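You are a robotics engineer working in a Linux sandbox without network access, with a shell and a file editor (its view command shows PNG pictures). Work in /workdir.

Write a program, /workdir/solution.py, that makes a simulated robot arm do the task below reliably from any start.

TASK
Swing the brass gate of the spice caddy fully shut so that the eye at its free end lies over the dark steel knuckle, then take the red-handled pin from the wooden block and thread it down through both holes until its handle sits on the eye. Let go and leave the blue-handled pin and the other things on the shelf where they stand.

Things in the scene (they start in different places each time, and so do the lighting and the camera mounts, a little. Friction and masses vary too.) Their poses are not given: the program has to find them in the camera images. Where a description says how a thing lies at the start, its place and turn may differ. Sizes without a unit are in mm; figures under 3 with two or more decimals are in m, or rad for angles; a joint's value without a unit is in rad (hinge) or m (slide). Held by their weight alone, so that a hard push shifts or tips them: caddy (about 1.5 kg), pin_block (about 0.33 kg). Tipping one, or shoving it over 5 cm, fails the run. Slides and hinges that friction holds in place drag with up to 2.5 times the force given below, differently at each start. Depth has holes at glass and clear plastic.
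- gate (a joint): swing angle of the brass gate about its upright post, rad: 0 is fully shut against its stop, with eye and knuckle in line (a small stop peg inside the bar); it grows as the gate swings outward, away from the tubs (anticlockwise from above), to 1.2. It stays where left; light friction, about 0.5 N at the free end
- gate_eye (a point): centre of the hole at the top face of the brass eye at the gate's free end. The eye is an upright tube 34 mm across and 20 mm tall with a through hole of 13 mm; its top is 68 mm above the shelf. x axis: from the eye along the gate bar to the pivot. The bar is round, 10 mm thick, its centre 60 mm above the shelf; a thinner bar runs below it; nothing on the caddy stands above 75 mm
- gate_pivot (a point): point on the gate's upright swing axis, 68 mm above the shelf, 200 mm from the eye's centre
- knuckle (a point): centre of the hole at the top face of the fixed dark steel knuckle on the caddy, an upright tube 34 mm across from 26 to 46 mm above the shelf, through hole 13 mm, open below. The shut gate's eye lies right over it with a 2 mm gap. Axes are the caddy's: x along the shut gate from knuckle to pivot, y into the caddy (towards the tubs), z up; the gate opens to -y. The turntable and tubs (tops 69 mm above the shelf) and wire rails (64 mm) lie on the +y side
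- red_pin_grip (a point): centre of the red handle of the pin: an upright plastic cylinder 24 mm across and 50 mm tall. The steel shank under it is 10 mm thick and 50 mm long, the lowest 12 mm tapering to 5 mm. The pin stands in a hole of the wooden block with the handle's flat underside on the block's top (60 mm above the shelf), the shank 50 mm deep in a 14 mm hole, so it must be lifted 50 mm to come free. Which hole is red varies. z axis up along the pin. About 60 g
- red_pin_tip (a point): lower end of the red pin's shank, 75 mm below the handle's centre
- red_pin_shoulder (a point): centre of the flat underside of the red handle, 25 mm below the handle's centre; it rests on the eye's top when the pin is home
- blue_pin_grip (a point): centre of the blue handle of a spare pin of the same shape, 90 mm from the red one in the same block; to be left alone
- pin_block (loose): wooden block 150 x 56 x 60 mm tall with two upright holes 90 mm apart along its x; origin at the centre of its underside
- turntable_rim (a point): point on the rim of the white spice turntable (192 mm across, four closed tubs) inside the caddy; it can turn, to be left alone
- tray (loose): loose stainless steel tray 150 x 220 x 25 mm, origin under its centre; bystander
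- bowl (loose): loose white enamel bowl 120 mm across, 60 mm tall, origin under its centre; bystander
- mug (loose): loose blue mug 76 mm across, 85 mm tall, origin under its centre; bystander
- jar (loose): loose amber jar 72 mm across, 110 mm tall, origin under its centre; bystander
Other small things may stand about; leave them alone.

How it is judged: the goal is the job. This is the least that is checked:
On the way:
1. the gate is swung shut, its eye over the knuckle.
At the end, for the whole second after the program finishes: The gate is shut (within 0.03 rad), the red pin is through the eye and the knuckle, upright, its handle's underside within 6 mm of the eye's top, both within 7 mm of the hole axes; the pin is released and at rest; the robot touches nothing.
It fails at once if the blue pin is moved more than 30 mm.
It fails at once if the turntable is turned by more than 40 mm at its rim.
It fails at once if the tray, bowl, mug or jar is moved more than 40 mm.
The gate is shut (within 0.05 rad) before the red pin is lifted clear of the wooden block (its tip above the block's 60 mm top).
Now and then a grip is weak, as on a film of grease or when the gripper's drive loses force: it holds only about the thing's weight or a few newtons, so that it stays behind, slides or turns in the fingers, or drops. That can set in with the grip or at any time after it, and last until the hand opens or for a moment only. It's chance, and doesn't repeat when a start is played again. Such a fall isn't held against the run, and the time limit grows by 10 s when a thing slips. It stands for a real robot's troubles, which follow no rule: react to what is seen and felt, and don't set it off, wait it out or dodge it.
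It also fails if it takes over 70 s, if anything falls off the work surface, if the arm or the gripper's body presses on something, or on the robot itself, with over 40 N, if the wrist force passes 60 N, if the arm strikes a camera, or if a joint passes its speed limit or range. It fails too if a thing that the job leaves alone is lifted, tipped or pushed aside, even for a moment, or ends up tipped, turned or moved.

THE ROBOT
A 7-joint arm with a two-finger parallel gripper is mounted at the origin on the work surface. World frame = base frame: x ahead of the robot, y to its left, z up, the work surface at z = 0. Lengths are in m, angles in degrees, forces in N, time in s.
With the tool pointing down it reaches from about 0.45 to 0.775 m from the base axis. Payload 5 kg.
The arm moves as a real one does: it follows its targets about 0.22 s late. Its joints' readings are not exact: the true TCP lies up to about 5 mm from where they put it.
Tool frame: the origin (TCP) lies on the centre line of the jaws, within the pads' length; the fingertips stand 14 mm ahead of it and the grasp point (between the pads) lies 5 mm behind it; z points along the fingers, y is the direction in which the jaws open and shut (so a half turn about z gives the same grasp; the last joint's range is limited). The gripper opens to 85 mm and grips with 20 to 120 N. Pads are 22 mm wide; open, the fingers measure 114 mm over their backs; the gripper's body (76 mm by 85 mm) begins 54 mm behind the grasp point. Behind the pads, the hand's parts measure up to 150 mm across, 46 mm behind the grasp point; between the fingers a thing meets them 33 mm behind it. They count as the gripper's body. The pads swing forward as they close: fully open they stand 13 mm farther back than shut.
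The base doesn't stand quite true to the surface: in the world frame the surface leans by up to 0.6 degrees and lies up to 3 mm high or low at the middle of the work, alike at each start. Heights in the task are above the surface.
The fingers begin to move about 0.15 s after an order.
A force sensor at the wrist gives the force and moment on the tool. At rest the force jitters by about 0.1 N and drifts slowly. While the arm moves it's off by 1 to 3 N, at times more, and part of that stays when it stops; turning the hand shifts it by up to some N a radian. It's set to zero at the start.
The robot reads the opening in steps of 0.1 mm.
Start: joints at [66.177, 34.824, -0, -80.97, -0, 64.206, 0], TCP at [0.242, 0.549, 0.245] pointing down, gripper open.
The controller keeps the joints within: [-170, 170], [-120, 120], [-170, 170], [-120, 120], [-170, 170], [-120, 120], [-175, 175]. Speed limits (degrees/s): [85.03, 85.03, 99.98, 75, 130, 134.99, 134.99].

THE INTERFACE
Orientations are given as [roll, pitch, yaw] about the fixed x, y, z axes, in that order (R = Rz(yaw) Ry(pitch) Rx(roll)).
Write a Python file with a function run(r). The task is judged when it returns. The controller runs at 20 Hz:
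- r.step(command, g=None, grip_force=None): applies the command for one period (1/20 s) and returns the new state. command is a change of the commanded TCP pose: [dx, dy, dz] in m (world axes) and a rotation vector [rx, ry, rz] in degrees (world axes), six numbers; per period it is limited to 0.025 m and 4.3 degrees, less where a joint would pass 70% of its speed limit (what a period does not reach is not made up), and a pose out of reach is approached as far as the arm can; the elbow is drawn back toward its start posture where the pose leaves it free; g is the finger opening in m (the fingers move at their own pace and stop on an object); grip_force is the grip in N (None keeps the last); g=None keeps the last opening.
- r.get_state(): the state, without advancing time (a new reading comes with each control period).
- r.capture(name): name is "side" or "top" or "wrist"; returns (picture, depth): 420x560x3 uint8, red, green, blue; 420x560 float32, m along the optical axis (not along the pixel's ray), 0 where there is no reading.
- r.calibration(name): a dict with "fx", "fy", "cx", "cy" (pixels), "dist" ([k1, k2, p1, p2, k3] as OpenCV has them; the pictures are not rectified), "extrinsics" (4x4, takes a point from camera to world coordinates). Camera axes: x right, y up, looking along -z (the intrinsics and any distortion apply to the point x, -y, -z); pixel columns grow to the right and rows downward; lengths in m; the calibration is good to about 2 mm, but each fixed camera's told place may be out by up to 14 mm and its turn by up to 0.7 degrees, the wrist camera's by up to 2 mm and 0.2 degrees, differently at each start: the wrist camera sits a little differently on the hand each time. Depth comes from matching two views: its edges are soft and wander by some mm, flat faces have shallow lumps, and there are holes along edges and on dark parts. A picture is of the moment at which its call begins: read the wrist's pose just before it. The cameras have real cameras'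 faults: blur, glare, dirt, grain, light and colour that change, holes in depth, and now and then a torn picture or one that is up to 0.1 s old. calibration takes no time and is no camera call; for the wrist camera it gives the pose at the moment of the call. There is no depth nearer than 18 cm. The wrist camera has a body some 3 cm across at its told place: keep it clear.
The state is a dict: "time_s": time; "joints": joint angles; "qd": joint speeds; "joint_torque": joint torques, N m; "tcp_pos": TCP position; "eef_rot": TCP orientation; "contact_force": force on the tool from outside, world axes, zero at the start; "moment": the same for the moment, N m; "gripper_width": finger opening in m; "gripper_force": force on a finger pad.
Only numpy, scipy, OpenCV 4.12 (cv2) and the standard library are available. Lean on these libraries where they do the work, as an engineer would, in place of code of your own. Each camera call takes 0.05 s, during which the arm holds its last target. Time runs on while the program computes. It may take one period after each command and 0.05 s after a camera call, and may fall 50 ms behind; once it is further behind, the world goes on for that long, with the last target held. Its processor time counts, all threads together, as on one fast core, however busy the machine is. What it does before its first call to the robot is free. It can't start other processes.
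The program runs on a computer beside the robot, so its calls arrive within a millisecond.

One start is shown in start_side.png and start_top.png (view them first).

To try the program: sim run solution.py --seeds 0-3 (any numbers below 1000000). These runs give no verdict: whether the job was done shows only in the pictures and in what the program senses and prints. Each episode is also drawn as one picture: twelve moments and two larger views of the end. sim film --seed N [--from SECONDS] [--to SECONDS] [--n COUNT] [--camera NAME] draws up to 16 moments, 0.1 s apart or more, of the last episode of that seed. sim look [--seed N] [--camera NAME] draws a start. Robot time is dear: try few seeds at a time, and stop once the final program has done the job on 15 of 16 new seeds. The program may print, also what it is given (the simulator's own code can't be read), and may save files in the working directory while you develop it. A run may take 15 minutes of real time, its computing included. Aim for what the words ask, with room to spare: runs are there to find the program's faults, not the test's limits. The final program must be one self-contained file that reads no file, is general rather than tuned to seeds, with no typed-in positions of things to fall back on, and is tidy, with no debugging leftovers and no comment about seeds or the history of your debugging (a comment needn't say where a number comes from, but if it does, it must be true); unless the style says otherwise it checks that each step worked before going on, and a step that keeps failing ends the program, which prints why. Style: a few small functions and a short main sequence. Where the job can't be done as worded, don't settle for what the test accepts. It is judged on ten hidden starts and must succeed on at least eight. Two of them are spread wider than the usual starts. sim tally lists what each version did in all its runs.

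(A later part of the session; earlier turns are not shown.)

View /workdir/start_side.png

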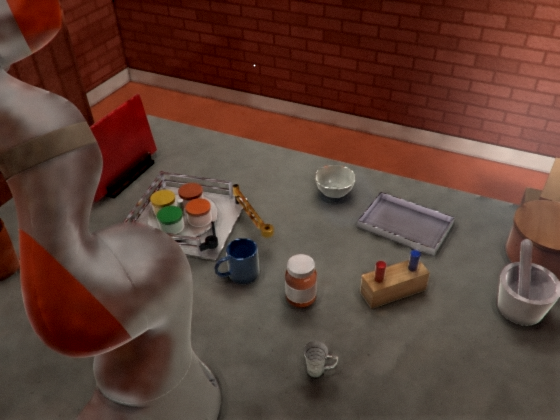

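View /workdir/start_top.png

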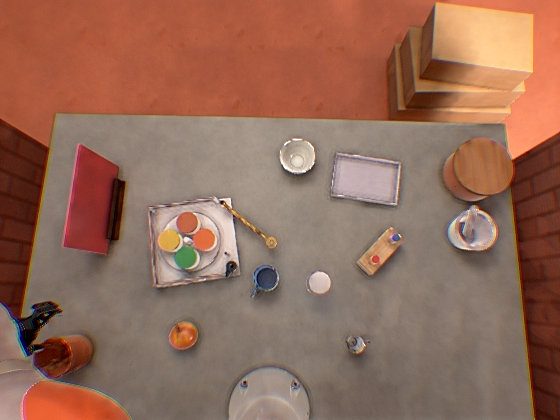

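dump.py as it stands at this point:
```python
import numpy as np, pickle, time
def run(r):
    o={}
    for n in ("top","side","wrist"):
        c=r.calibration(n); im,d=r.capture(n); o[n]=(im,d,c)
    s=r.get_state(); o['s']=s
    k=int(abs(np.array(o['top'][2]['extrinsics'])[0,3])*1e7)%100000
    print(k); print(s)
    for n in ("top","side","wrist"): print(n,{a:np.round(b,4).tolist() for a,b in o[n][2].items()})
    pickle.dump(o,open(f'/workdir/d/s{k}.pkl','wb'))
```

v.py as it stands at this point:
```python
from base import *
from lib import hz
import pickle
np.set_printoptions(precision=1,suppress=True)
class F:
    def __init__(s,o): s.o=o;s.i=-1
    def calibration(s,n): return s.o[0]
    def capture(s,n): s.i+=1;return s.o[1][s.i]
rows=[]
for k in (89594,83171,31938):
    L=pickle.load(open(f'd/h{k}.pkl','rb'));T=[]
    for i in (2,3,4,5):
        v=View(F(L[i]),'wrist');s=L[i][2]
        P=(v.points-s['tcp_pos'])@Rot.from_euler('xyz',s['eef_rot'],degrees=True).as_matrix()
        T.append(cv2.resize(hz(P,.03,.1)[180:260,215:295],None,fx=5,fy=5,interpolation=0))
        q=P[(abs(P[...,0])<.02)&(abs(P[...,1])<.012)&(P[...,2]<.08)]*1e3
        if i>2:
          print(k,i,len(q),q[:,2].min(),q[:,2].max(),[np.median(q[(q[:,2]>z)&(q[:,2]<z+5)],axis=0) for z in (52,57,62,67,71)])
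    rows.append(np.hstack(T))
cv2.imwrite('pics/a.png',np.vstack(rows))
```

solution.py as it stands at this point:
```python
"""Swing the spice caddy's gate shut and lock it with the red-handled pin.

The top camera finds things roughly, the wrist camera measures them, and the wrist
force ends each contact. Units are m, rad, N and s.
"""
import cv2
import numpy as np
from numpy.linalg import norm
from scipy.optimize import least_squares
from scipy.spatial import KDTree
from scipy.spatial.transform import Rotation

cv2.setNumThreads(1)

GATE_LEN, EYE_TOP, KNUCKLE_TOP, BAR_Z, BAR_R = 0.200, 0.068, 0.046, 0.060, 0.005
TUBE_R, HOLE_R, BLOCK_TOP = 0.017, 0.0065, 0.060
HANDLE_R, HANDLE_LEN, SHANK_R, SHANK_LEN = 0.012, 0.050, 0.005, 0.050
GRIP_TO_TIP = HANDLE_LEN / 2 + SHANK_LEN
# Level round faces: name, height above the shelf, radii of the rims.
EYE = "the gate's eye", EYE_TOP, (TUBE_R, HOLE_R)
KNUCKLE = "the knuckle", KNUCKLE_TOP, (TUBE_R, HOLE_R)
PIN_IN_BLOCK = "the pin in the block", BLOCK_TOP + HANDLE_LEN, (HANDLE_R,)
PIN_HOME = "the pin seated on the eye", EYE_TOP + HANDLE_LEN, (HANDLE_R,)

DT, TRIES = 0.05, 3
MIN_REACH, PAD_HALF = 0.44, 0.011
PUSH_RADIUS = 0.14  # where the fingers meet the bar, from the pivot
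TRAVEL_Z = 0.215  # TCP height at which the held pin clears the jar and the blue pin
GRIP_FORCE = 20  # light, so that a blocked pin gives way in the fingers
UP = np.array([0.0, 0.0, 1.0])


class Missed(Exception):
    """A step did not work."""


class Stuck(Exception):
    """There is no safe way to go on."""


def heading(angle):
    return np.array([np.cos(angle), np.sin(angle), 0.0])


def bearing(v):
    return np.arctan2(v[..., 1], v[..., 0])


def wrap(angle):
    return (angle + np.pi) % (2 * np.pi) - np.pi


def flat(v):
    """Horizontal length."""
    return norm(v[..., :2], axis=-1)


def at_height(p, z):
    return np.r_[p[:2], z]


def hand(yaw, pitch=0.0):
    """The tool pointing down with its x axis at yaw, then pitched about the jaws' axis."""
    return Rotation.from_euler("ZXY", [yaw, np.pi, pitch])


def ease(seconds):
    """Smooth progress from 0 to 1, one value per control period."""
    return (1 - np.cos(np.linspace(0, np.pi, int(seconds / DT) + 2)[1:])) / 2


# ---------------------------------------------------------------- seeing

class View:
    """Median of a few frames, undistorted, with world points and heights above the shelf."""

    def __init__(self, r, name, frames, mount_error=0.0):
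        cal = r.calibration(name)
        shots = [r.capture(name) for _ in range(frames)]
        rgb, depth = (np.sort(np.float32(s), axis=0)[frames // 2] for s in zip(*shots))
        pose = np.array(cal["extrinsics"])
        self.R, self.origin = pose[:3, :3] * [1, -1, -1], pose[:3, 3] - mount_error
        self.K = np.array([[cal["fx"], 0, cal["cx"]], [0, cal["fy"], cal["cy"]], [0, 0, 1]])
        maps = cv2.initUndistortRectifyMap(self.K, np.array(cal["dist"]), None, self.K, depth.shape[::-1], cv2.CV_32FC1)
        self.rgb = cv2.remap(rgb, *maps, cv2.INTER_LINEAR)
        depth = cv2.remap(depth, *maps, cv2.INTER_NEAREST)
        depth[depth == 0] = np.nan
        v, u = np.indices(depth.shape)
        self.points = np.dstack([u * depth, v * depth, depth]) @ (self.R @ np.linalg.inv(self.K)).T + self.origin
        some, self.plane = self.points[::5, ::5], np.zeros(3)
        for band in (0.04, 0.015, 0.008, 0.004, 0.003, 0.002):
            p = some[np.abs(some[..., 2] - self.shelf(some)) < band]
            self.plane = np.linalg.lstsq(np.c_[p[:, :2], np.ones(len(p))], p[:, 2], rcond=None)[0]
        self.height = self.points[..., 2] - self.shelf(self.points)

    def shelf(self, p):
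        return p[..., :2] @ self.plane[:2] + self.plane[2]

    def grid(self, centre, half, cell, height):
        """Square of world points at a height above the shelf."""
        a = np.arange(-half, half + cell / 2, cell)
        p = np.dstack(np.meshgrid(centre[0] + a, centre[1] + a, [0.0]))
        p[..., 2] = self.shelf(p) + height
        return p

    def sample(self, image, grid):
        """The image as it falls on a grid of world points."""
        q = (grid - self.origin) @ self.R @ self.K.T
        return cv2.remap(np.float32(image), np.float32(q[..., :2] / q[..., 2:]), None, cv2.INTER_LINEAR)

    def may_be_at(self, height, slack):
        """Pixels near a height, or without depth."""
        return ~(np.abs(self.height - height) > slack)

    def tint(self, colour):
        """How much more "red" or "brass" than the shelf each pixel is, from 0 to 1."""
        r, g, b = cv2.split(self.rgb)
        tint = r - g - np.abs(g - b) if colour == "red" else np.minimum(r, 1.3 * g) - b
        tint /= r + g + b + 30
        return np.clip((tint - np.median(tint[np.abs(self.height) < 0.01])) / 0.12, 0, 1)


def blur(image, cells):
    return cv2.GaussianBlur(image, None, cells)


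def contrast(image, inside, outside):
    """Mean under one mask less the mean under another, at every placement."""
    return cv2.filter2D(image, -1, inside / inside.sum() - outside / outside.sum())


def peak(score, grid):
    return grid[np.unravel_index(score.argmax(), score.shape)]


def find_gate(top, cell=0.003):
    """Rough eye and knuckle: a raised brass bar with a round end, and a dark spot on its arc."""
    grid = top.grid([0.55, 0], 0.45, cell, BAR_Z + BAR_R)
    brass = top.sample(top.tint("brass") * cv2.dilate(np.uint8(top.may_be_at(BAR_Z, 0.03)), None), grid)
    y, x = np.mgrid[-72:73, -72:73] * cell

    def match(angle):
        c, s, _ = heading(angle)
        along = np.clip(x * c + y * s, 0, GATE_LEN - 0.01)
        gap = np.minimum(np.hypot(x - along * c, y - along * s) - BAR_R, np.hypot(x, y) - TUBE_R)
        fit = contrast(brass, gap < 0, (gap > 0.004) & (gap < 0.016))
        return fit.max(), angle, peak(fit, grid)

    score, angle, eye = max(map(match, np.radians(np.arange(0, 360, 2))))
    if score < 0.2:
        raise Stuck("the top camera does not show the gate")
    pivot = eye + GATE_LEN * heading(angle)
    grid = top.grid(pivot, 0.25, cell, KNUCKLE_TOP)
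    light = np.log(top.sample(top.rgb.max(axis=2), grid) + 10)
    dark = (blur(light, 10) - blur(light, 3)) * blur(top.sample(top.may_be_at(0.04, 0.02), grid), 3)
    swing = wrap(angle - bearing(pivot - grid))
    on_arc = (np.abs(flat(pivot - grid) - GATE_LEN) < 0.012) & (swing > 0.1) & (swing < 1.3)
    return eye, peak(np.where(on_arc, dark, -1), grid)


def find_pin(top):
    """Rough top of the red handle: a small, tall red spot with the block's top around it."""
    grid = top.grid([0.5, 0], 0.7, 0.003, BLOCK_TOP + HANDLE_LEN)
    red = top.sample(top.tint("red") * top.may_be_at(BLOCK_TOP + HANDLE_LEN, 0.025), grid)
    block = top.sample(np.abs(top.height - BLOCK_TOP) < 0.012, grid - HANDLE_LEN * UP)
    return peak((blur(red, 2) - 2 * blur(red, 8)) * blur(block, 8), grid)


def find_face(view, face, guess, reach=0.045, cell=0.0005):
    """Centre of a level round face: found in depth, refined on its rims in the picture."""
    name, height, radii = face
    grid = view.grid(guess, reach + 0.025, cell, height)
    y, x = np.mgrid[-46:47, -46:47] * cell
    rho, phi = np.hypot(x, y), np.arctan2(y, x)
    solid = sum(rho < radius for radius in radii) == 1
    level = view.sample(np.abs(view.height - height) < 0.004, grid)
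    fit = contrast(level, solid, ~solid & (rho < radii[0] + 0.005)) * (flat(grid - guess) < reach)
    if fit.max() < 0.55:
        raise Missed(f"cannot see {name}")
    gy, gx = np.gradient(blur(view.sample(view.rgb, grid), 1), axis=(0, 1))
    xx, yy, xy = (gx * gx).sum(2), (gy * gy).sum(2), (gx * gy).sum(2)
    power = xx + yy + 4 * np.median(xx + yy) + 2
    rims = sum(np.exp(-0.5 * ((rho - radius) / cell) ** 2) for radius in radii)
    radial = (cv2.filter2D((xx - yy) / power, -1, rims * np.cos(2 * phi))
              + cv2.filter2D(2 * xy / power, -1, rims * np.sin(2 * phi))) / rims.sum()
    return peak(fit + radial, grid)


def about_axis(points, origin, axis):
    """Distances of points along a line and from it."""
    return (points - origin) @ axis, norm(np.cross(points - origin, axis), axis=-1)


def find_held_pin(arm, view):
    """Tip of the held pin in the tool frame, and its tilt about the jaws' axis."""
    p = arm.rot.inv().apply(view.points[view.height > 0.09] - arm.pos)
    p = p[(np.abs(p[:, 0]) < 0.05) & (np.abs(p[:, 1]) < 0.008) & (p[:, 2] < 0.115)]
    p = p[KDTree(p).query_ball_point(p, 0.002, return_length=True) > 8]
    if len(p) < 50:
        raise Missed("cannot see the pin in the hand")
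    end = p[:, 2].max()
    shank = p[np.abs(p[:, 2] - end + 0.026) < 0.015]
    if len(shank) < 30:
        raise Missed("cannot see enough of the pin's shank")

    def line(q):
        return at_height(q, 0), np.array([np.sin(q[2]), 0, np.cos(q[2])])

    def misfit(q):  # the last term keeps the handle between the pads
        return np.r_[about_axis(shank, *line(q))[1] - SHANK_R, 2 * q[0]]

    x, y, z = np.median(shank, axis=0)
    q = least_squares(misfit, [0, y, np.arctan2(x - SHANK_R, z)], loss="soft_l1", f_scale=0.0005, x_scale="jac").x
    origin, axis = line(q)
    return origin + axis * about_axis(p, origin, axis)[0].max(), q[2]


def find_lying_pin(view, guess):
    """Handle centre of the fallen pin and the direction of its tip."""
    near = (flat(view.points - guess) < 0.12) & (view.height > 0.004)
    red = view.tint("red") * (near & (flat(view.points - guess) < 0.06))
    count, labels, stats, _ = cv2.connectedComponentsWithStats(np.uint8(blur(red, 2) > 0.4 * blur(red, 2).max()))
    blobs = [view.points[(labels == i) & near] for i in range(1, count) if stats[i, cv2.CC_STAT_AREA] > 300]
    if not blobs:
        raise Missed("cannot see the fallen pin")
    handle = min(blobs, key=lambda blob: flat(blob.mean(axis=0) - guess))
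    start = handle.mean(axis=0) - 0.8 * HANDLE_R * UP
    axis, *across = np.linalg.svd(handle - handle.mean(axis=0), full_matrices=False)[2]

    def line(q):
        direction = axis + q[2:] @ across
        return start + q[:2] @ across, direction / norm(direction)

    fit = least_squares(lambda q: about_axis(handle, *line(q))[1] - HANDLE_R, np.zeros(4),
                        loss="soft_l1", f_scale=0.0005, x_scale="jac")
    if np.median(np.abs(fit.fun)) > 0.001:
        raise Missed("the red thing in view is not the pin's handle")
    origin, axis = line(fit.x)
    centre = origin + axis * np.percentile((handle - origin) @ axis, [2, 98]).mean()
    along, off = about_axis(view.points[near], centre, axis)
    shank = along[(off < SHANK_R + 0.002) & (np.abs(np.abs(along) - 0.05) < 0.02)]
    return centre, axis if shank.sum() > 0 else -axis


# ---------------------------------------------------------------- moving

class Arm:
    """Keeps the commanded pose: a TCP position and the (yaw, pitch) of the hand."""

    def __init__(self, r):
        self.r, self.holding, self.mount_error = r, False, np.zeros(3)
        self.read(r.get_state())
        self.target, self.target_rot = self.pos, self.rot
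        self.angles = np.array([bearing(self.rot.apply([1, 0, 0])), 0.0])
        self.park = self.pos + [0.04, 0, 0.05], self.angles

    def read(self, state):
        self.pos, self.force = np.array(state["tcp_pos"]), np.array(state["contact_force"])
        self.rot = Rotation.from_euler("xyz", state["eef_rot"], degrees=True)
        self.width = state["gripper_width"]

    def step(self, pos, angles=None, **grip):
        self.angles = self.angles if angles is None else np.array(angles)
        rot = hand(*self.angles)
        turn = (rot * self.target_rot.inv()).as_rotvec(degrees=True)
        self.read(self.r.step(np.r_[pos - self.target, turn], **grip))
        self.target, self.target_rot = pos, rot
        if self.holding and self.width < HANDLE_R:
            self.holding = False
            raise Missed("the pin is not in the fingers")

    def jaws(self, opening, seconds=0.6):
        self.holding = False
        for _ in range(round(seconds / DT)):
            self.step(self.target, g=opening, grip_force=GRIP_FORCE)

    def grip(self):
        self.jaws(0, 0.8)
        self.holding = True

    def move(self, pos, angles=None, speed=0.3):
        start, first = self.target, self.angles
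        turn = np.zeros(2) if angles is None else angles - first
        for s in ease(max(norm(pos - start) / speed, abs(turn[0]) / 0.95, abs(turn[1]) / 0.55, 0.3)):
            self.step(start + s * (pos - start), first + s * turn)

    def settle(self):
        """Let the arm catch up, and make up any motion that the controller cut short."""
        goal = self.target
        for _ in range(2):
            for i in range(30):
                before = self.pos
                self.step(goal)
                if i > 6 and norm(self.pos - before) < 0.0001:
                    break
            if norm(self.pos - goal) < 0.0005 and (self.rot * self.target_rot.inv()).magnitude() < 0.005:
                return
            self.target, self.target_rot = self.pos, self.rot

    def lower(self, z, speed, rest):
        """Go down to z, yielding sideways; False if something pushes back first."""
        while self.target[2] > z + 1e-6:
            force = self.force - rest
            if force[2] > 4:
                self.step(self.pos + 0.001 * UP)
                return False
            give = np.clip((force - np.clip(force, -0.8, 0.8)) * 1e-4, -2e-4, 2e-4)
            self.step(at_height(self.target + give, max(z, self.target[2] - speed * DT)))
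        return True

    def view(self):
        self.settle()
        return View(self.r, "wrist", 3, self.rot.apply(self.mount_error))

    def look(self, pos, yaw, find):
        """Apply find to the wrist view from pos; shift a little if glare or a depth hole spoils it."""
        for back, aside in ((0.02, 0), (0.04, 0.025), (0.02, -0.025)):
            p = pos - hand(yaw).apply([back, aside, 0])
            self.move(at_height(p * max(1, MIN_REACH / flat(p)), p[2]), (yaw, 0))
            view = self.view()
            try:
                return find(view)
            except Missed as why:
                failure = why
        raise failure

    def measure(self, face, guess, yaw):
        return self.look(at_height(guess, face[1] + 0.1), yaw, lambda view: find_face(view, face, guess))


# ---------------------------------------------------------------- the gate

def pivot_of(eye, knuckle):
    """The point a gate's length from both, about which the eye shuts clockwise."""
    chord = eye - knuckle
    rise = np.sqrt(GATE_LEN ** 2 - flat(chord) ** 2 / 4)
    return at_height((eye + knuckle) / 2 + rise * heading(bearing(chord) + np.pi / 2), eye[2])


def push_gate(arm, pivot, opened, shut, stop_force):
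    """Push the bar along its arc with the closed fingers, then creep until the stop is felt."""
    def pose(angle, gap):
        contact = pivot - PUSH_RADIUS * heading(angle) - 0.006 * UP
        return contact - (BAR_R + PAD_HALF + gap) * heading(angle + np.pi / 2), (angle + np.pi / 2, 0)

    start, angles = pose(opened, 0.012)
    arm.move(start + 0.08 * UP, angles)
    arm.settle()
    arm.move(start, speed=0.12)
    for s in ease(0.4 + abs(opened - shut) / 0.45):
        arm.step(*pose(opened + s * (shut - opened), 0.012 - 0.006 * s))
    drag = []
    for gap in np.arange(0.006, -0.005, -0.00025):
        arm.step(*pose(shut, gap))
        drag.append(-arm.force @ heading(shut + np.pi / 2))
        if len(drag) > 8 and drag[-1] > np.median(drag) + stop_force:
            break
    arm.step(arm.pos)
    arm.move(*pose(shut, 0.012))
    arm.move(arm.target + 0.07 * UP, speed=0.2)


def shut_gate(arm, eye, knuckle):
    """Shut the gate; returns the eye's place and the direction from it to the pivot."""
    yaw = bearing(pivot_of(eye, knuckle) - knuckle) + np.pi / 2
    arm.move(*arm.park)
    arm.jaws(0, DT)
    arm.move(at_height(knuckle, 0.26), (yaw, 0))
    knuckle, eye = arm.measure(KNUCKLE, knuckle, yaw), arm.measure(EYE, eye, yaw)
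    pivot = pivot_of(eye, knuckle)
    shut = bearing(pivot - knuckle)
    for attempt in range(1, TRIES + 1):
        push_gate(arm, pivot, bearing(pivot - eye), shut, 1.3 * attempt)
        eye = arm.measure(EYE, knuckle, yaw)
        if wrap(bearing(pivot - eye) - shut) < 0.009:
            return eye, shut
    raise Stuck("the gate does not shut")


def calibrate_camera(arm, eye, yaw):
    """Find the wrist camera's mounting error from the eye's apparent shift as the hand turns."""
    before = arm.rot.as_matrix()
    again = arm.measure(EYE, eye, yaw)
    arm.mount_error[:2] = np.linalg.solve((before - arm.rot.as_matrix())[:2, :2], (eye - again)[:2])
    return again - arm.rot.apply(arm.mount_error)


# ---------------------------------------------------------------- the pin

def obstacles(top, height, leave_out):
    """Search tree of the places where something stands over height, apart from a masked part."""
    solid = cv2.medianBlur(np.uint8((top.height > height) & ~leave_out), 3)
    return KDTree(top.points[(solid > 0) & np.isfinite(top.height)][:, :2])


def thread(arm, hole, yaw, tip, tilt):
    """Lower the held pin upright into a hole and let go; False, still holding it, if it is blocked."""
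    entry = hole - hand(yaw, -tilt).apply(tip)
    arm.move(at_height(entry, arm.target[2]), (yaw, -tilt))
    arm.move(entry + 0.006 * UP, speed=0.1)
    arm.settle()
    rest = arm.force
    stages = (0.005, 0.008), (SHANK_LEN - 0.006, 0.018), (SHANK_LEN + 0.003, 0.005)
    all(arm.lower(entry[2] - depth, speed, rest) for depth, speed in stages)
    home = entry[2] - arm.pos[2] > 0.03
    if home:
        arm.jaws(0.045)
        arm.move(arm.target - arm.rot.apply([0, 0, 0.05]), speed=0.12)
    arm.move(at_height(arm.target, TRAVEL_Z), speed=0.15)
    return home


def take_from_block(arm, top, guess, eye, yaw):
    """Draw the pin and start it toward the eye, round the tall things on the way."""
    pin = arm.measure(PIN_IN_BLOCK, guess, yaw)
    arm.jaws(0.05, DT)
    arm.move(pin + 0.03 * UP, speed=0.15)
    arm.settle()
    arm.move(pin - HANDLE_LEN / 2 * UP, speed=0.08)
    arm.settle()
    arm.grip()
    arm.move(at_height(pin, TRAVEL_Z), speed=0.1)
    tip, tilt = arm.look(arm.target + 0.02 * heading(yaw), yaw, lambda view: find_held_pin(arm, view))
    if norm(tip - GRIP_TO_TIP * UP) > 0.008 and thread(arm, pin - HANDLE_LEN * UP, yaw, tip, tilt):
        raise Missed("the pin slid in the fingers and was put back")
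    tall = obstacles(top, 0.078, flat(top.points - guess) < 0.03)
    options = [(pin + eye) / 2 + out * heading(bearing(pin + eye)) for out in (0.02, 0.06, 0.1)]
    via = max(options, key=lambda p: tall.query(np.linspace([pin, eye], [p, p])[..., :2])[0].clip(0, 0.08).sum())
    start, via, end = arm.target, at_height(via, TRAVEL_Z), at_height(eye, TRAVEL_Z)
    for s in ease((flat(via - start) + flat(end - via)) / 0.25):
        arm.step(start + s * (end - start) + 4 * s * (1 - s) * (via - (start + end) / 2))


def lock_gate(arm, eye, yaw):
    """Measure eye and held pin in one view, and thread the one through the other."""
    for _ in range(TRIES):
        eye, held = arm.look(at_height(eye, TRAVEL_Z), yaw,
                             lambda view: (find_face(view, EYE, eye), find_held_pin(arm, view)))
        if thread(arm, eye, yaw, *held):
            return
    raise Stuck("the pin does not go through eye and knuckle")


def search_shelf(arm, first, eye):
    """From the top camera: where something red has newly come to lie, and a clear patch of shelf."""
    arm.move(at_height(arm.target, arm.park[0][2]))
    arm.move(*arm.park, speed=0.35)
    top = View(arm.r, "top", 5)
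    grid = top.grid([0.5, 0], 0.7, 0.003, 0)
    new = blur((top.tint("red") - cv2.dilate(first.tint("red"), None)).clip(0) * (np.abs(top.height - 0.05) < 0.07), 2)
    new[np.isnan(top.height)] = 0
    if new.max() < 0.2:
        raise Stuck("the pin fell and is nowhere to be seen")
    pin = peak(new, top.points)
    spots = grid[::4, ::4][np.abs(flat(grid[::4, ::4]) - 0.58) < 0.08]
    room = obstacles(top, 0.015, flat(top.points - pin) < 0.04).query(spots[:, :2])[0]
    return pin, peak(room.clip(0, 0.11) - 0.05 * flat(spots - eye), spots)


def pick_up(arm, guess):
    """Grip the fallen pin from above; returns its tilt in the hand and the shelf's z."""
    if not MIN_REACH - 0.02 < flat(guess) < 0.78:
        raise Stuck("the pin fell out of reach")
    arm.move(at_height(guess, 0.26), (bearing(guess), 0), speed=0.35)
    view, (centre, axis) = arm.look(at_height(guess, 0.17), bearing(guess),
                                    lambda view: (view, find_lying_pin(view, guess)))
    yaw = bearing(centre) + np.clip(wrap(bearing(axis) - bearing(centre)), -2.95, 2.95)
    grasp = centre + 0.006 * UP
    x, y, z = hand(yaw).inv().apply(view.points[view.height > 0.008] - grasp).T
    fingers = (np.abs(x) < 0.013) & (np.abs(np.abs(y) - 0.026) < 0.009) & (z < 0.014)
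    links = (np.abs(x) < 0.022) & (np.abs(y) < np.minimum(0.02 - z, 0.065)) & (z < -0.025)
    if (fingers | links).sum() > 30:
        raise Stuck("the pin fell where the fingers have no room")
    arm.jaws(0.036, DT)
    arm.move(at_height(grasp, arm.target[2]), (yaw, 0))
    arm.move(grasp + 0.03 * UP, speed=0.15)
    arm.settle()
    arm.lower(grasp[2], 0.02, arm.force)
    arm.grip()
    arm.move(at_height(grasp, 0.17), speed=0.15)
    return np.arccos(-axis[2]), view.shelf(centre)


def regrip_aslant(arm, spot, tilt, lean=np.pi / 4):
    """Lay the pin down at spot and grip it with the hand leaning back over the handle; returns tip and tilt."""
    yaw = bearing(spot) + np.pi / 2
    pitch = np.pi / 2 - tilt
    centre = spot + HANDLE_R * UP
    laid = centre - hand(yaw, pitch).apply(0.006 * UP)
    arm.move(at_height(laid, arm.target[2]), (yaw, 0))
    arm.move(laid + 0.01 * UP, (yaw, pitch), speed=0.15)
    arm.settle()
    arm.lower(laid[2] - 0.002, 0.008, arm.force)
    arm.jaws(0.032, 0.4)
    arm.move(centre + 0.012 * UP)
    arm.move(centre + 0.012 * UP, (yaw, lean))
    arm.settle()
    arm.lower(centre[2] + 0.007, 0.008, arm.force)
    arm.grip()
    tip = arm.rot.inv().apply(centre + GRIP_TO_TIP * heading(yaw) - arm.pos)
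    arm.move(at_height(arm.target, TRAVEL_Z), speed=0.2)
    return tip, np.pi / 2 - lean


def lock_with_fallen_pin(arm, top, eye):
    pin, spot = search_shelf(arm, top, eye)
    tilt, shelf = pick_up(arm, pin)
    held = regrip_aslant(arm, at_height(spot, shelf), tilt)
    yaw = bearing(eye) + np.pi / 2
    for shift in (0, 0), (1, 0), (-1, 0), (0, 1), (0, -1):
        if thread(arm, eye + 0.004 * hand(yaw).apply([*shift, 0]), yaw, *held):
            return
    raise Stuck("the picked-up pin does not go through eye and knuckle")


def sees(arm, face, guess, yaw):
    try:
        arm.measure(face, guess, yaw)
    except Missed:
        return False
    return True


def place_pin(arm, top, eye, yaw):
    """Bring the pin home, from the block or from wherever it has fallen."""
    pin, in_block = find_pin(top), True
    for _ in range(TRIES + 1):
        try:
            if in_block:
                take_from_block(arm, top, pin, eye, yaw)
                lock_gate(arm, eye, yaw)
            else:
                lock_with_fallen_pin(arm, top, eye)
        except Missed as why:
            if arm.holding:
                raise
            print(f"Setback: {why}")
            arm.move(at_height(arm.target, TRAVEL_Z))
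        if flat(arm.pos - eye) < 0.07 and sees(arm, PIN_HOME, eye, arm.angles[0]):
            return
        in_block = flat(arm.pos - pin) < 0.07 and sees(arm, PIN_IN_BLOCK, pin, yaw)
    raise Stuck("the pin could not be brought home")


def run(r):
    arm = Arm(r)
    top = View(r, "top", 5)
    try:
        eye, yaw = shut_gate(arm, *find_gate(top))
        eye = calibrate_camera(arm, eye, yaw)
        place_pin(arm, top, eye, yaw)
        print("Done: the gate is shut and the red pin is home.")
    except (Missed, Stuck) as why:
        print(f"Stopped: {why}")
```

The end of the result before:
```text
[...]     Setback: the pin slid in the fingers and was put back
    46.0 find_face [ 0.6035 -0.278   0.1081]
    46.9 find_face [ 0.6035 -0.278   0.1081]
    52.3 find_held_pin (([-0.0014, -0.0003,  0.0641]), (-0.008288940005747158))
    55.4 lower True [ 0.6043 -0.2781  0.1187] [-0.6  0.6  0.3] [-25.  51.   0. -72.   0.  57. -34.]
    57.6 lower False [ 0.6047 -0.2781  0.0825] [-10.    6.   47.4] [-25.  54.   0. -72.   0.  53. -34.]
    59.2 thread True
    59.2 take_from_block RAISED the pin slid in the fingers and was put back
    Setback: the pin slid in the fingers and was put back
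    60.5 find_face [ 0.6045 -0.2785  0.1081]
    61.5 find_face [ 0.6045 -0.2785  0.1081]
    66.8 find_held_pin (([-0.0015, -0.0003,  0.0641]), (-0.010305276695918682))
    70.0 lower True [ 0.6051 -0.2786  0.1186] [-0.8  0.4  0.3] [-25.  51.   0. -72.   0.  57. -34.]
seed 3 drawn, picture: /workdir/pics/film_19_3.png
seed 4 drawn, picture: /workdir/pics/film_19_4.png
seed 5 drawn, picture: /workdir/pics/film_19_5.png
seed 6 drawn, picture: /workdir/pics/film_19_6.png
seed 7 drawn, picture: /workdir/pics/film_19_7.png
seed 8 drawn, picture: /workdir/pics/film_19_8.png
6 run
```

```bash
cd /workdir; cat > dump.py <<'E'
import numpy as np, pickle
def run(r):
    c=r.calibration('top'); o=(c,[r.capture('top') for _ in range(5)])
    k=int(abs(np.array(c['extrinsics'])[0,3])*1e7)%100000
    print('key',k)
    pickle.dump(o,open(f'/workdir/d/t{k}.pkl','wb'))
E
sim run dump.py --seeds 4-27 | awk '/^seed.*ran/{s=$2+0} /key/{print "mv d/t"$2".pkl d/top"s".pkl"}' | sh
cat > vt.py <<'E'
from solution import *
import pickle
np.set_printoptions(precision=3,suppress=True)
class F:
    def __init__(s,o): s.o=o;s.i=-1
    def calibration(s,n): return s.o[0]
    def capture(s,n): s.i+=1;return s.o[1][s.i]
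if __name__=='__main__':
  T=[]
  for i in range(4,28):
    v=View(F(pickle.load(open(f'd/top{i}.pkl','rb'))),'top',5)
    g=find_gate(v);p=find_pin(v);print(i,*g,p,flat(g[1]).round(3),flat(g[0]-g[1]).round(3))
    im=np.uint8(v.rgb[...,::-1]).copy()
    for q in (*g,p): 
        q=(q-v.origin)@v.R@v.K.T;cv2.circle(im,tuple(np.int32((q[:2]/q[2]).round()).tolist()),9,(0,255,0))
    T.append(im[110:350,110:470])
  cv2.imwrite('pics/a.png',np.vstack([np.hstack(T[i:i+4]) for i in range(0,24,4)]))
E
python3 vt.py
```

View /workdir/pics/a.png

```text
4 [ 0.493 -0.093  0.048] [0.477 0.045 0.03 ] [ 0.481 -0.433  0.091] 0.479 0.139
5 [ 0.919 -0.288  0.053] [ 1.076 -0.396  0.033] [ 0.49  -0.436  0.099] 1.147 0.191
6 [ 0.499 -0.018  0.062] [0.428 0.148 0.043] [ 0.64  -0.28   0.108] 0.453 0.18
7 [ 0.532 -0.063  0.065] [0.515 0.047 0.046] [ 0.334 -0.373  0.108] 0.518 0.111
8 [ 0.508 -0.045  0.065] [0.415 0.091 0.047] [ 0.595 -0.277  0.11 ] 0.425 0.164
9 [ 0.571 -0.042  0.065] [0.492 0.082 0.047] [ 0.508 -0.376  0.11 ] 0.499 0.147
10 [ 0.52  -0.027  0.059] [0.504 0.105 0.042] [ 0.529 -0.259  0.1  ] 0.515 0.133
11 [0.91  0.162 0.058] [0.743 0.223 0.041] [ 0.34  -0.268  0.108] 0.776 0.178
12 [ 0.43  -0.021  0.059] [0.416 0.095 0.042] [ 0.397 -0.346  0.101] 0.427 0.117
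13 [ 0.931 -0.375  0.069] [ 0.951 -0.378  0.05 ] [ 0.457 -0.493  0.111] 1.023 0.02
14 [ 0.565 -0.129  0.063] [ 0.481 -0.009  0.044] [ 0.571 -0.25   0.107] 0.481 0.146
15 [0.499 0.006 0.069] [0.486 0.143 0.051] [ 0.421 -0.463  0.112] 0.506 0.138
16 [ 0.463 -0.141  0.065] [ 0.423 -0.003  0.046] [ 0.385 -0.31   0.111] 0.423 0.143
17 [ 0.454 -0.063  0.056] [0.429 0.038 0.038] [ 0.397 -0.268  0.1  ] 0.43 0.104
18 [ 0.475 -0.054  0.049] [0.438 0.111 0.031] [ 0.415 -0.244  0.093] 0.452 0.169
19 [ 0.487 -0.042  0.051] [0.481 0.07  0.032] [ 0.592 -0.346  0.093] 0.486 0.112
20 [ 0.532 -0.102  0.074] [0.492 0.009 0.055] [ 0.433 -0.259  0.121] 0.492 0.118
21 [0.478 0.033 0.075] [0.459 0.174 0.057] [ 0.481 -0.238  0.117] 0.491 0.142
22 [ 0.478 -0.141  0.073] [ 0.416 -0.023  0.054] [ 0.547 -0.283  0.117] 0.416 0.133
23 [0.433 0.099 0.057] [0.411 0.24  0.039] [ 0.493 -0.388  0.099] 0.476 0.142
24 [ 0.472 -0.102  0.059] [0.42  0.026 0.041] [ 0.496 -0.274  0.103] 0.421 0.138
25 [0.499 0.027 0.043] [0.484 0.106 0.024] [ 0.484 -0.238  0.088] 0.496 0.08
26 [ 0.532 -0.174  0.059] [ 0.451 -0.037  0.042] [ 0.391 -0.31   0.104] 0.452 0.159
27 [ 0.529 -0.012  0.061] [0.471 0.147 0.041] [ 0.379 -0.355  0.109] 0.493 0.169
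```

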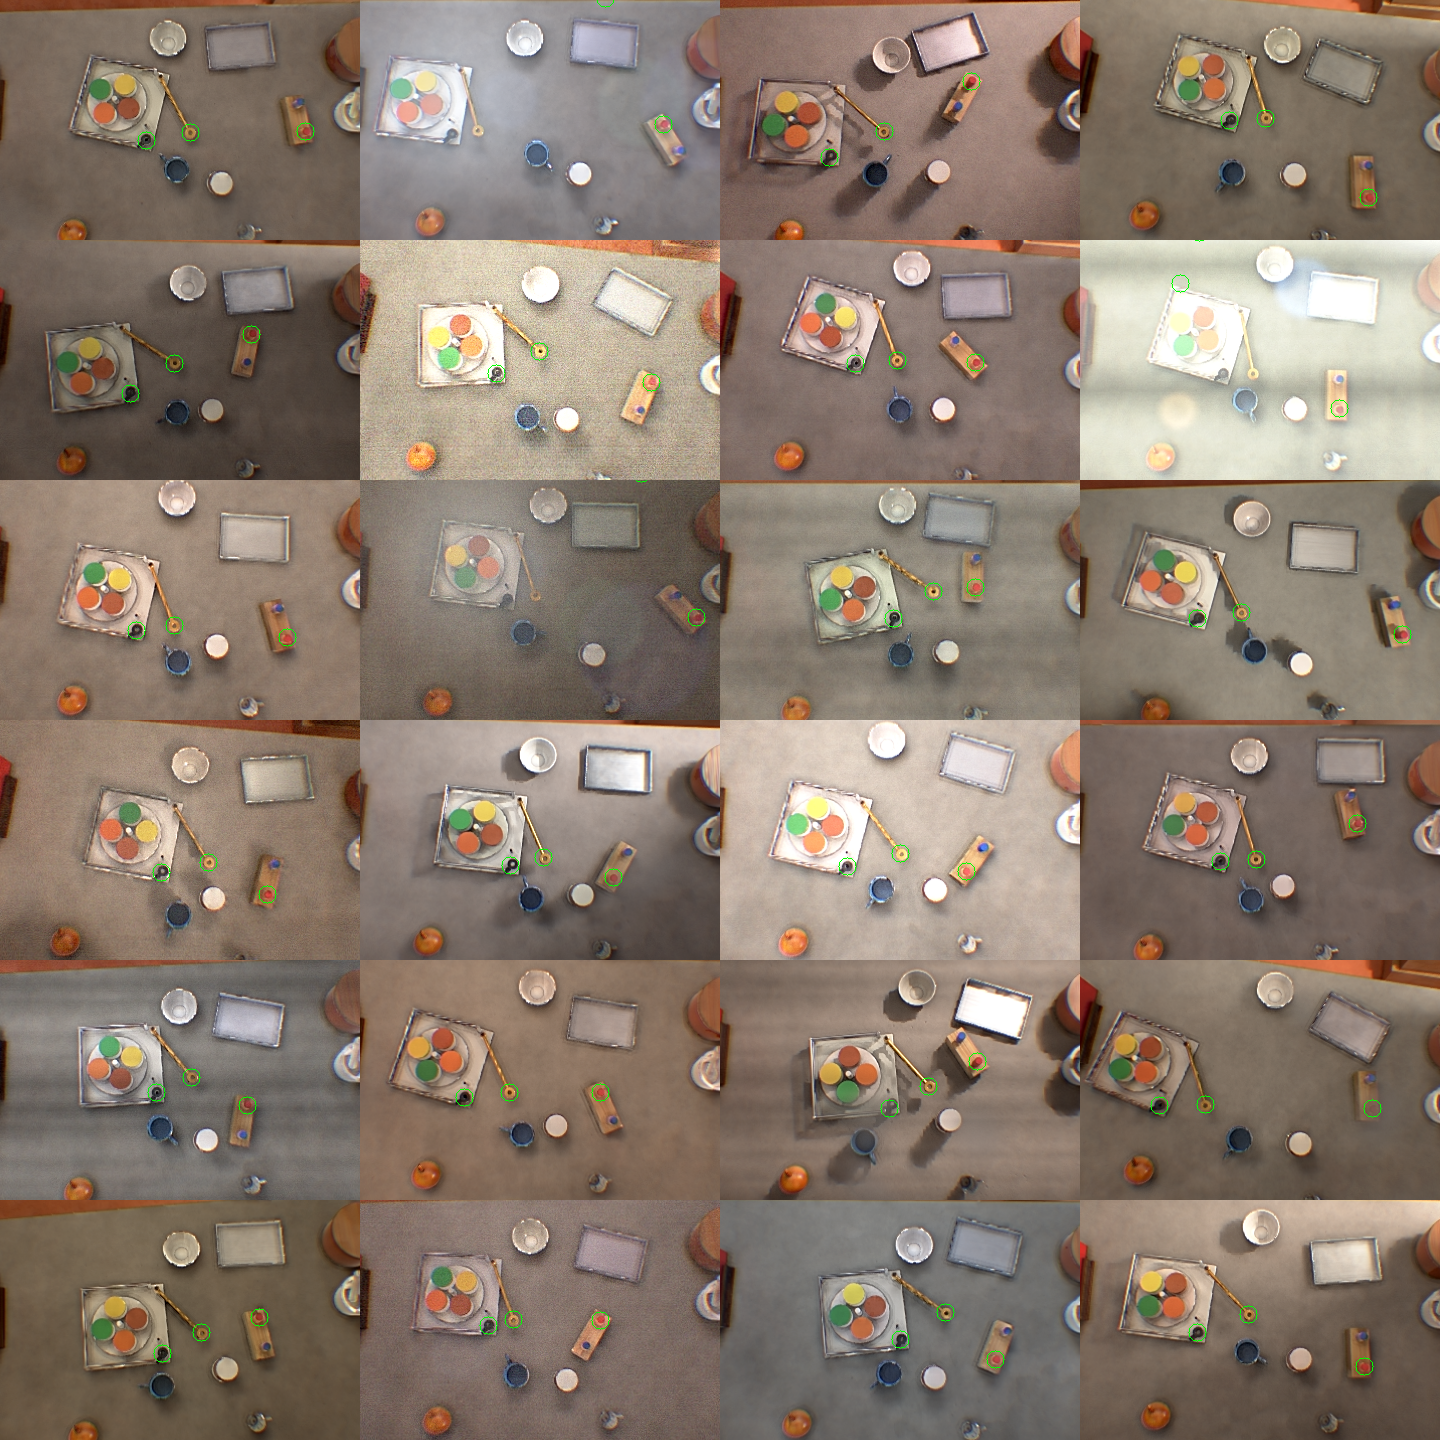

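```bash
cd /workdir; cat > ed.py <<'E'
import re
def sub(a,b):
    s=open('solution.py').read();assert s.count(a)==1,(s.count(a),a);open('solution.py','w').write(s.replace(a,b))
def fn(name,new):
    s=open('solution.py').read();m=re.search(r'^def %s\(.*?\n\n\n'%name,s,re.S|re.M)
    open('solution.py','w').write(s[:m.start()]+(new.strip('\n')+'\n\n\n' if new else '')+s[m.end():])
E
cat > e1.py <<'E'
from ed import *
fn('find_gate','''
def find_gate(top, cell=0.003):
    """Rough eye and knuckle: a raised brass bar with a free round end, and a low dark stub on its arc."""
    grid = top.grid([0.5, 0], 0.4, cell, BAR_Z + BAR_R)
    raised = cv2.morphologyEx(np.uint8(top.level(BAR_Z, 0.025)), cv2.MORPH_CLOSE, None)
    gate = top.sample(raised * (1 + top.tint("brass")) / 2, grid)
    y, x = np.mgrid[-72:73, -72:73] * cell
    weight = 1 + (np.hypot(x, y) < 2 * TUBE_R)

    def match(angle):
        c, s, _ = heading(angle)
        along = np.clip(x * c + y * s, 0, GATE_LEN - 0.01)
        gap = np.minimum(np.hypot(x - along * c, y - along * s) - BAR_R, np.hypot(x, y) - TUBE_R)
        fit = contrast(gate, weight * (gap < 0), weight * (np.abs(gap - 0.01) < 0.006))
        return fit.max(), angle, peak(fit, grid)

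    score, angle, eye = max(map(match, np.radians(np.arange(0, 360, 2))))
    if score < 0.3:
        raise Stuck("the top camera does not show the gate")
    pivot = eye + GATE_LEN * heading(angle)
    grid = top.grid(pivot, 0.25, cell, KNUCKLE_TOP)
    light = np.log(top.sample(top.rgb.max(axis=2), grid) + 10)
    stub = blur(top.sample(top.level(KNUCKLE_TOP, 0.012), grid), 3) + blur(light, 10) - blur(light, 3)
    swing = wrap(angle - bearing(pivot - grid))
    on_arc = (np.abs(flat(pivot - grid) - GATE_LEN) < 0.012) & (swing > 0.1) & (swing < 1.3)
    return eye, peak(stub * on_arc, grid)
''')
sub('''    def may_be_at(self, height, slack):
        """Pixels near a height, or without depth."""
        return ~(np.abs(self.height - height) > slack)''','''    def level(self, height, slack):
        return np.abs(self.height - height) < slack''')
sub('tint[np.abs(self.height) < 0.01]','tint[self.level(0, 0.01)]')
sub('top.may_be_at(BLOCK_TOP + HANDLE_LEN, 0.025)','(top.level(BLOCK_TOP + HANDLE_LEN, 0.025) | np.isnan(top.height))')
sub('np.abs(top.height - BLOCK_TOP) < 0.012','top.level(BLOCK_TOP, 0.012)')
sub('np.abs(view.height - height) < 0.004','view.level(height, 0.004)')
fn('find_held_pin','''
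def find_held_pin(arm, view):
    """Tip of the held pin in the tool frame, and its tilt about the jaws' axis."""
    p = arm.rot.inv().apply(view.points[view.height > 0.09] - arm.pos)
    p = p[(np.abs(p[:, 0]) < 0.05) & (np.abs(p[:, 1]) < 0.008) & (p[:, 2] < 0.115)]
    dense = p[KDTree(p).query_ball_point(p, 0.002, return_length=True) > 6]
    shank = dense[np.abs(dense[:, 2].max(initial=0) - 0.015 - dense[:, 2]) < 0.012]
    if len(shank) < 50:
        raise Missed("cannot see the pin in the hand")

    def line(q):
        return at_height(q, 0), np.array([np.sin(q[2]), 0, np.cos(q[2])])

    def misfit(q):  # the last term keeps the handle between the pads
        return np.r_[about_axis(shank, *line(q))[1] - SHANK_R, 2 * q[0]]

    x, y, z = np.median(shank, axis=0)
    q = least_squares(misfit, [0, y, np.arctan2(x - SHANK_R, z)], loss="soft_l1", f_scale=0.0005, x_scale="jac").x
    origin, axis = line(q)
    # Depth smears at the outline, so the length comes from where the lines of sight meet the tip's near side.
    camera, front = arm.rot.inv().apply(view.origin - arm.pos), np.cross([0, 1, 0], axis)
    rays = p[about_axis(p, origin, axis)[1] < 0.007] - camera
    hits = camera + rays * ((TIP_R - (camera - origin) @ front) / (rays @ front))[:, None]
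    return origin + axis * np.sort((hits - origin) @ axis)[-3], q[2]
''')
sub('SHANK_R, SHANK_LEN = 0.012, 0.050, 0.005, 0.050','SHANK_R, SHANK_LEN, TIP_R = 0.012, 0.050, 0.005, 0.050, 0.0025')
E
python3 e1.py
cat > vm.py <<'E'
s=open('solution.py').read()
s=s.replace("    score, angle, eye = max(map(match, np.radians(np.arange(0, 360, 2))))","    A=list(map(match, np.radians(np.arange(0, 360, 2))));score, angle, eye = max(A);print('gate %.2f %.2f'%(score,max(a[0] for a in A if flat(a[2]-eye)>.03)),end=' ')")
s=s.replace("return eye, peak(stub","return eye, pk(stub").replace("return peak((blur(red","return pk((blur(red")
exec(s)
from vt import F,pickle
def pk(s,g):
    p=peak(s,g);print('| %.2f %.2f'%(s.max(),s[flat(g-p)>.03].max()),end=' ');return p
for i in range(4,28):
    v=View(F(pickle.load(open(f'd/top{i}.pkl','rb'))),'top',5);print(i,*find_gate(v),find_pin(v))
class A:pass
for k,b in ((89594,[.3,-.6,0]),(83171,[1,-1.8,0]),(31938,[0,0,0])):
    L=pickle.load(open(f'd/h{k}.pkl','rb'))
    for i in (3,4):
        a=A();Arm.read(a,L[i][2]);t,q=find_held_pin(a,View(F(L[i]),'wrist',3,a.rot.apply(b)/1e3));print(t*1e3,q)
E
python3 vm.py
```

```text
gate 0.85 0.65 | 1.10 0.11 | 0.27 0.04 4 [ 0.49  -0.094  0.048] [0.477 0.047 0.03 ] [ 0.481 -0.433  0.091]
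gate 0.73 0.50 | 0.82 0.20 | 0.30 0.04 5 [0.484 0.125 0.056] [0.474 0.206 0.038] [ 0.49  -0.436  0.099]
gate 0.86 0.61 | 1.04 0.22 | 0.28 0.09 6 [ 0.499 -0.016  0.062] [0.425 0.15  0.043] [ 0.64  -0.28   0.108]
gate 0.89 0.63 | 1.09 0.20 | 0.29 0.11 7 [ 0.532 -0.064  0.065] [0.515 0.049 0.046] [ 0.334 -0.373  0.108]
gate 0.84 0.63 | 1.08 0.15 | 0.27 0.07 8 [ 0.508 -0.046  0.065] [0.412 0.093 0.047] [ 0.595 -0.277  0.11 ]
gate 0.75 0.61 | 0.99 0.18 | 0.28 0.11 9 [ 0.571 -0.049  0.065] [0.49  0.082 0.047] [ 0.508 -0.376  0.11 ]
gate 0.84 0.62 | 1.09 0.21 | 0.28 0.09 10 [ 0.523 -0.025  0.059] [0.501 0.107 0.042] [ 0.529 -0.259  0.1  ]
gate 0.66 0.46 | 0.75 0.14 | 0.23 0.06 11 [ 0.448 -0.016  0.062] [0.442 0.085 0.044] [ 0.34  -0.268  0.108]
gate 0.80 0.57 | 1.01 0.23 | 0.31 0.06 12 [ 0.43  -0.022  0.059] [0.413 0.097 0.042] [ 0.397 -0.346  0.101]
gate 0.57 0.38 | 0.78 0.24 | 0.29 0.08 13 [ 0.535 -0.022  0.07 ] [0.522 0.074 0.051] [ 0.457 -0.493  0.111]
gate 0.89 0.65 | 1.15 0.13 | 0.27 0.04 14 [ 0.562 -0.13   0.063] [ 0.481 -0.008  0.044] [ 0.571 -0.25   0.107]
gate 0.84 0.54 | 1.19 0.22 | 0.31 0.16 15 [0.499 0.005 0.069] [0.486 0.142 0.051] [ 0.421 -0.463  0.112]
gate 0.84 0.57 | 0.88 0.14 | 0.26 0.06 16 [ 0.466 -0.139  0.065] [ 0.42  -0.001  0.046] [ 0.385 -0.31   0.111]
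gate 0.73 0.54 | 0.99 0.32 | 0.29 0.06 17 [ 0.454 -0.067  0.056] [0.426 0.041 0.038] [ 0.397 -0.268  0.1  ]
gate 0.86 0.61 | 1.04 0.16 | 0.28 0.05 18 [ 0.472 -0.055  0.049] [0.438 0.113 0.031] [ 0.415 -0.244  0.093]
gate 0.87 0.61 | 1.10 0.16 | 0.31 0.10 19 [ 0.484 -0.04   0.051] [0.477 0.074 0.032] [ 0.592 -0.346  0.093]
gate 0.85 0.65 | 0.92 0.25 | 0.27 0.06 20 [ 0.532 -0.103  0.074] [0.489 0.011 0.055] [ 0.433 -0.259  0.121]
gate 0.84 0.62 | 1.40 0.16 | 0.27 0.15 21 [0.478 0.035 0.075] [0.459 0.173 0.057] [ 0.481 -0.238  0.117]
gate 0.81 0.57 | 0.74 0.26 | 0.29 0.14 22 [ 0.478 -0.142  0.073] [ 0.416 -0.024  0.054] [ 0.547 -0.283  0.117]
gate 0.90 0.63 | 1.28 0.20 | 0.18 0.09 23 [0.433 0.095 0.057] [0.411 0.242 0.039] [ 0.493 -0.388  0.099]
gate 0.85 0.60 | 1.18 0.20 | 0.30 0.10 24 [ 0.472 -0.1    0.059] [0.417 0.028 0.042] [ 0.496 -0.274  0.103]
gate 0.82 0.57 | 0.98 0.18 | 0.26 0.06 25 [0.496 0.026 0.043] [0.481 0.108 0.024] [ 0.484 -0.238  0.088]
gate 0.84 0.61 | 0.93 0.21 | 0.27 0.09 26 [ 0.532 -0.175  0.059] [ 0.448 -0.038  0.042] [ 0.391 -0.31   0.104]
gate 0.82 0.54 | 1.14 0.17 | 0.30 0.15 27 [ 0.529 -0.013  0.061] [0.468 0.149 0.041] [ 0.379 -0.355  0.109]
[-2.599 -0.26  75.726] -0.0200635510853036
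[-2.836 -0.16  76.363] -0.02722346269893728
[-0.451 -1.047 73.785] 0.002876431679310213
[-0.59  -1.267 74.174] 0.0010687884106099239
[-1.349 -0.911 74.593] -0.006945156509025788
[-1.096 -0.73  73.913] 0.005066465617983307
```

```bash
cd /workdir; cat > v.py <<'E'
from vt import *
class A:pass
for k,b in ((89594,[.3,-.6,0]),(83171,[1,-1.8,0]),(31938,[0,0,0])):
    L=pickle.load(open(f'd/h{k}.pkl','rb'))
    a=A();Arm.read(a,L[3][2]);v=View(F(L[3]),'wrist',3,a.rot.apply(b)/1e3)
    P=(v.points-a.pos)@a.rot.as_matrix()*1e3
    np.set_printoptions(precision=1,linewidth=200)
    print(k,L[0][2]['tcp_pos']*1e3,L[0][2]['eef_rot'])
    for row in (214,222):
        q=P[row];q=q[q[:,2]<100];print(q.T)
E
python3 v.py
```

```text
89594 [ 656.  -199.    83.4] [-180.     0.   -17.8]
[[ 2.2  2.1  2.1  2.6  2.5  2.8  2.7  2.8  2.6  2.6  2.7  2.3  2.3  1.4 -0.8]
 [-3.5 -3.  -2.5 -2.  -1.5 -1.  -0.6 -0.1  0.4  0.8  1.3  1.7  2.2  2.6  3. ]
 [61.1 61.3 61.2 60.1 60.3 59.4 59.8 59.5 60.1 59.9 59.8 60.8 60.9 63.1 68.9]]
[[ 1.6  1.6  2.4  2.5  3.   2.8  3.   3.1  2.9  2.9  3.1  2.4  2.6  2.4  1.9  1.7  1.3  0.7 -1.5]
 [-4.  -3.5 -2.9 -2.5 -2.  -1.5 -1.1 -0.6 -0.2  0.3  0.7  1.1  1.6  2.   2.4  2.9  3.3  3.7  4.6]
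 [52.4 52.3 50.4 50.1 48.8 49.3 48.9 48.8 49.1 49.  48.6 50.3 49.9 50.4 51.6 52.  53.2 54.6 60.2]]
83171 [ 493. -434.   83.] [-180.     0.    15.7]
[[  2.5   2.9   3.3   3.4   3.7   4.3   4.3   4.1   4.4   4.3   4.2   4.4   4.2   4.    3.7   3.5   2.8   1.   -2.5 -11.4]
 [ -4.9  -4.4  -3.8  -3.4  -2.9  -2.3  -1.9  -1.4  -0.9  -0.5  -0.1   0.4   0.9   1.3   1.7   2.2   2.6   2.9   3.2   3.1]
 [ 58.5  57.3  56.3  55.9  55.1  53.6  53.7  54.3  53.4  53.6  54.   53.3  53.9  54.3  55.2  55.7  57.6  62.3  71.6  95.4]]
[[ 3.5  3.6  3.9  4.4  4.5  4.4  4.5  4.4  4.6  4.4  4.2  4.2  3.8  3.7  3.2  2.7  2.8  1.5]
 [-4.1 -3.7 -3.2 -2.7 -2.2 -1.8 -1.4 -0.9 -0.5 -0.1  0.3  0.8  1.2  1.6  2.   2.4  2.8  3.2]
 [46.  45.7 45.  43.7 43.5 43.6 43.4 43.7 43.1 43.5 44.2 44.1 45.  45.4 46.7 47.8 47.6 50.8]]
31938 [ 546.5 -281.    81.4] [-180.     0.   -13.5]
[[ 2.9  3.1  3.3  3.3  2.7  3.7  3.4  3.3  3.8  3.7  3.8  3.8  3.2  3.3  2.7 -0.1]
 [-4.5 -4.  -3.5 -3.  -2.6 -2.  -1.6 -1.1 -0.6 -0.2  0.3  0.8  1.2  1.7  2.1  2.4]
 [60.  59.4 58.9 58.8 60.5 57.8 58.6 58.9 57.7 58.  57.7 57.7 59.1 58.8 60.5 67.8]]
[[ 2.7  2.9  3.   3.4  3.6  4.1  3.7  3.9  4.1  3.7  3.9  3.7  3.6  3.6  3.2  2.7  2.3  1. ]
 [-4.4 -4.  -3.5 -3.  -2.5 -2.  -1.6 -1.2 -0.7 -0.3  0.1  0.6  1.   1.5  1.9  2.3  2.7  3.1]
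 [50.3 50.  49.5 48.6 48.1 47.  47.9 47.3 46.8 47.7 47.5 47.9 48.2 48.1 49.2 50.2 51.3 54.7]]
```

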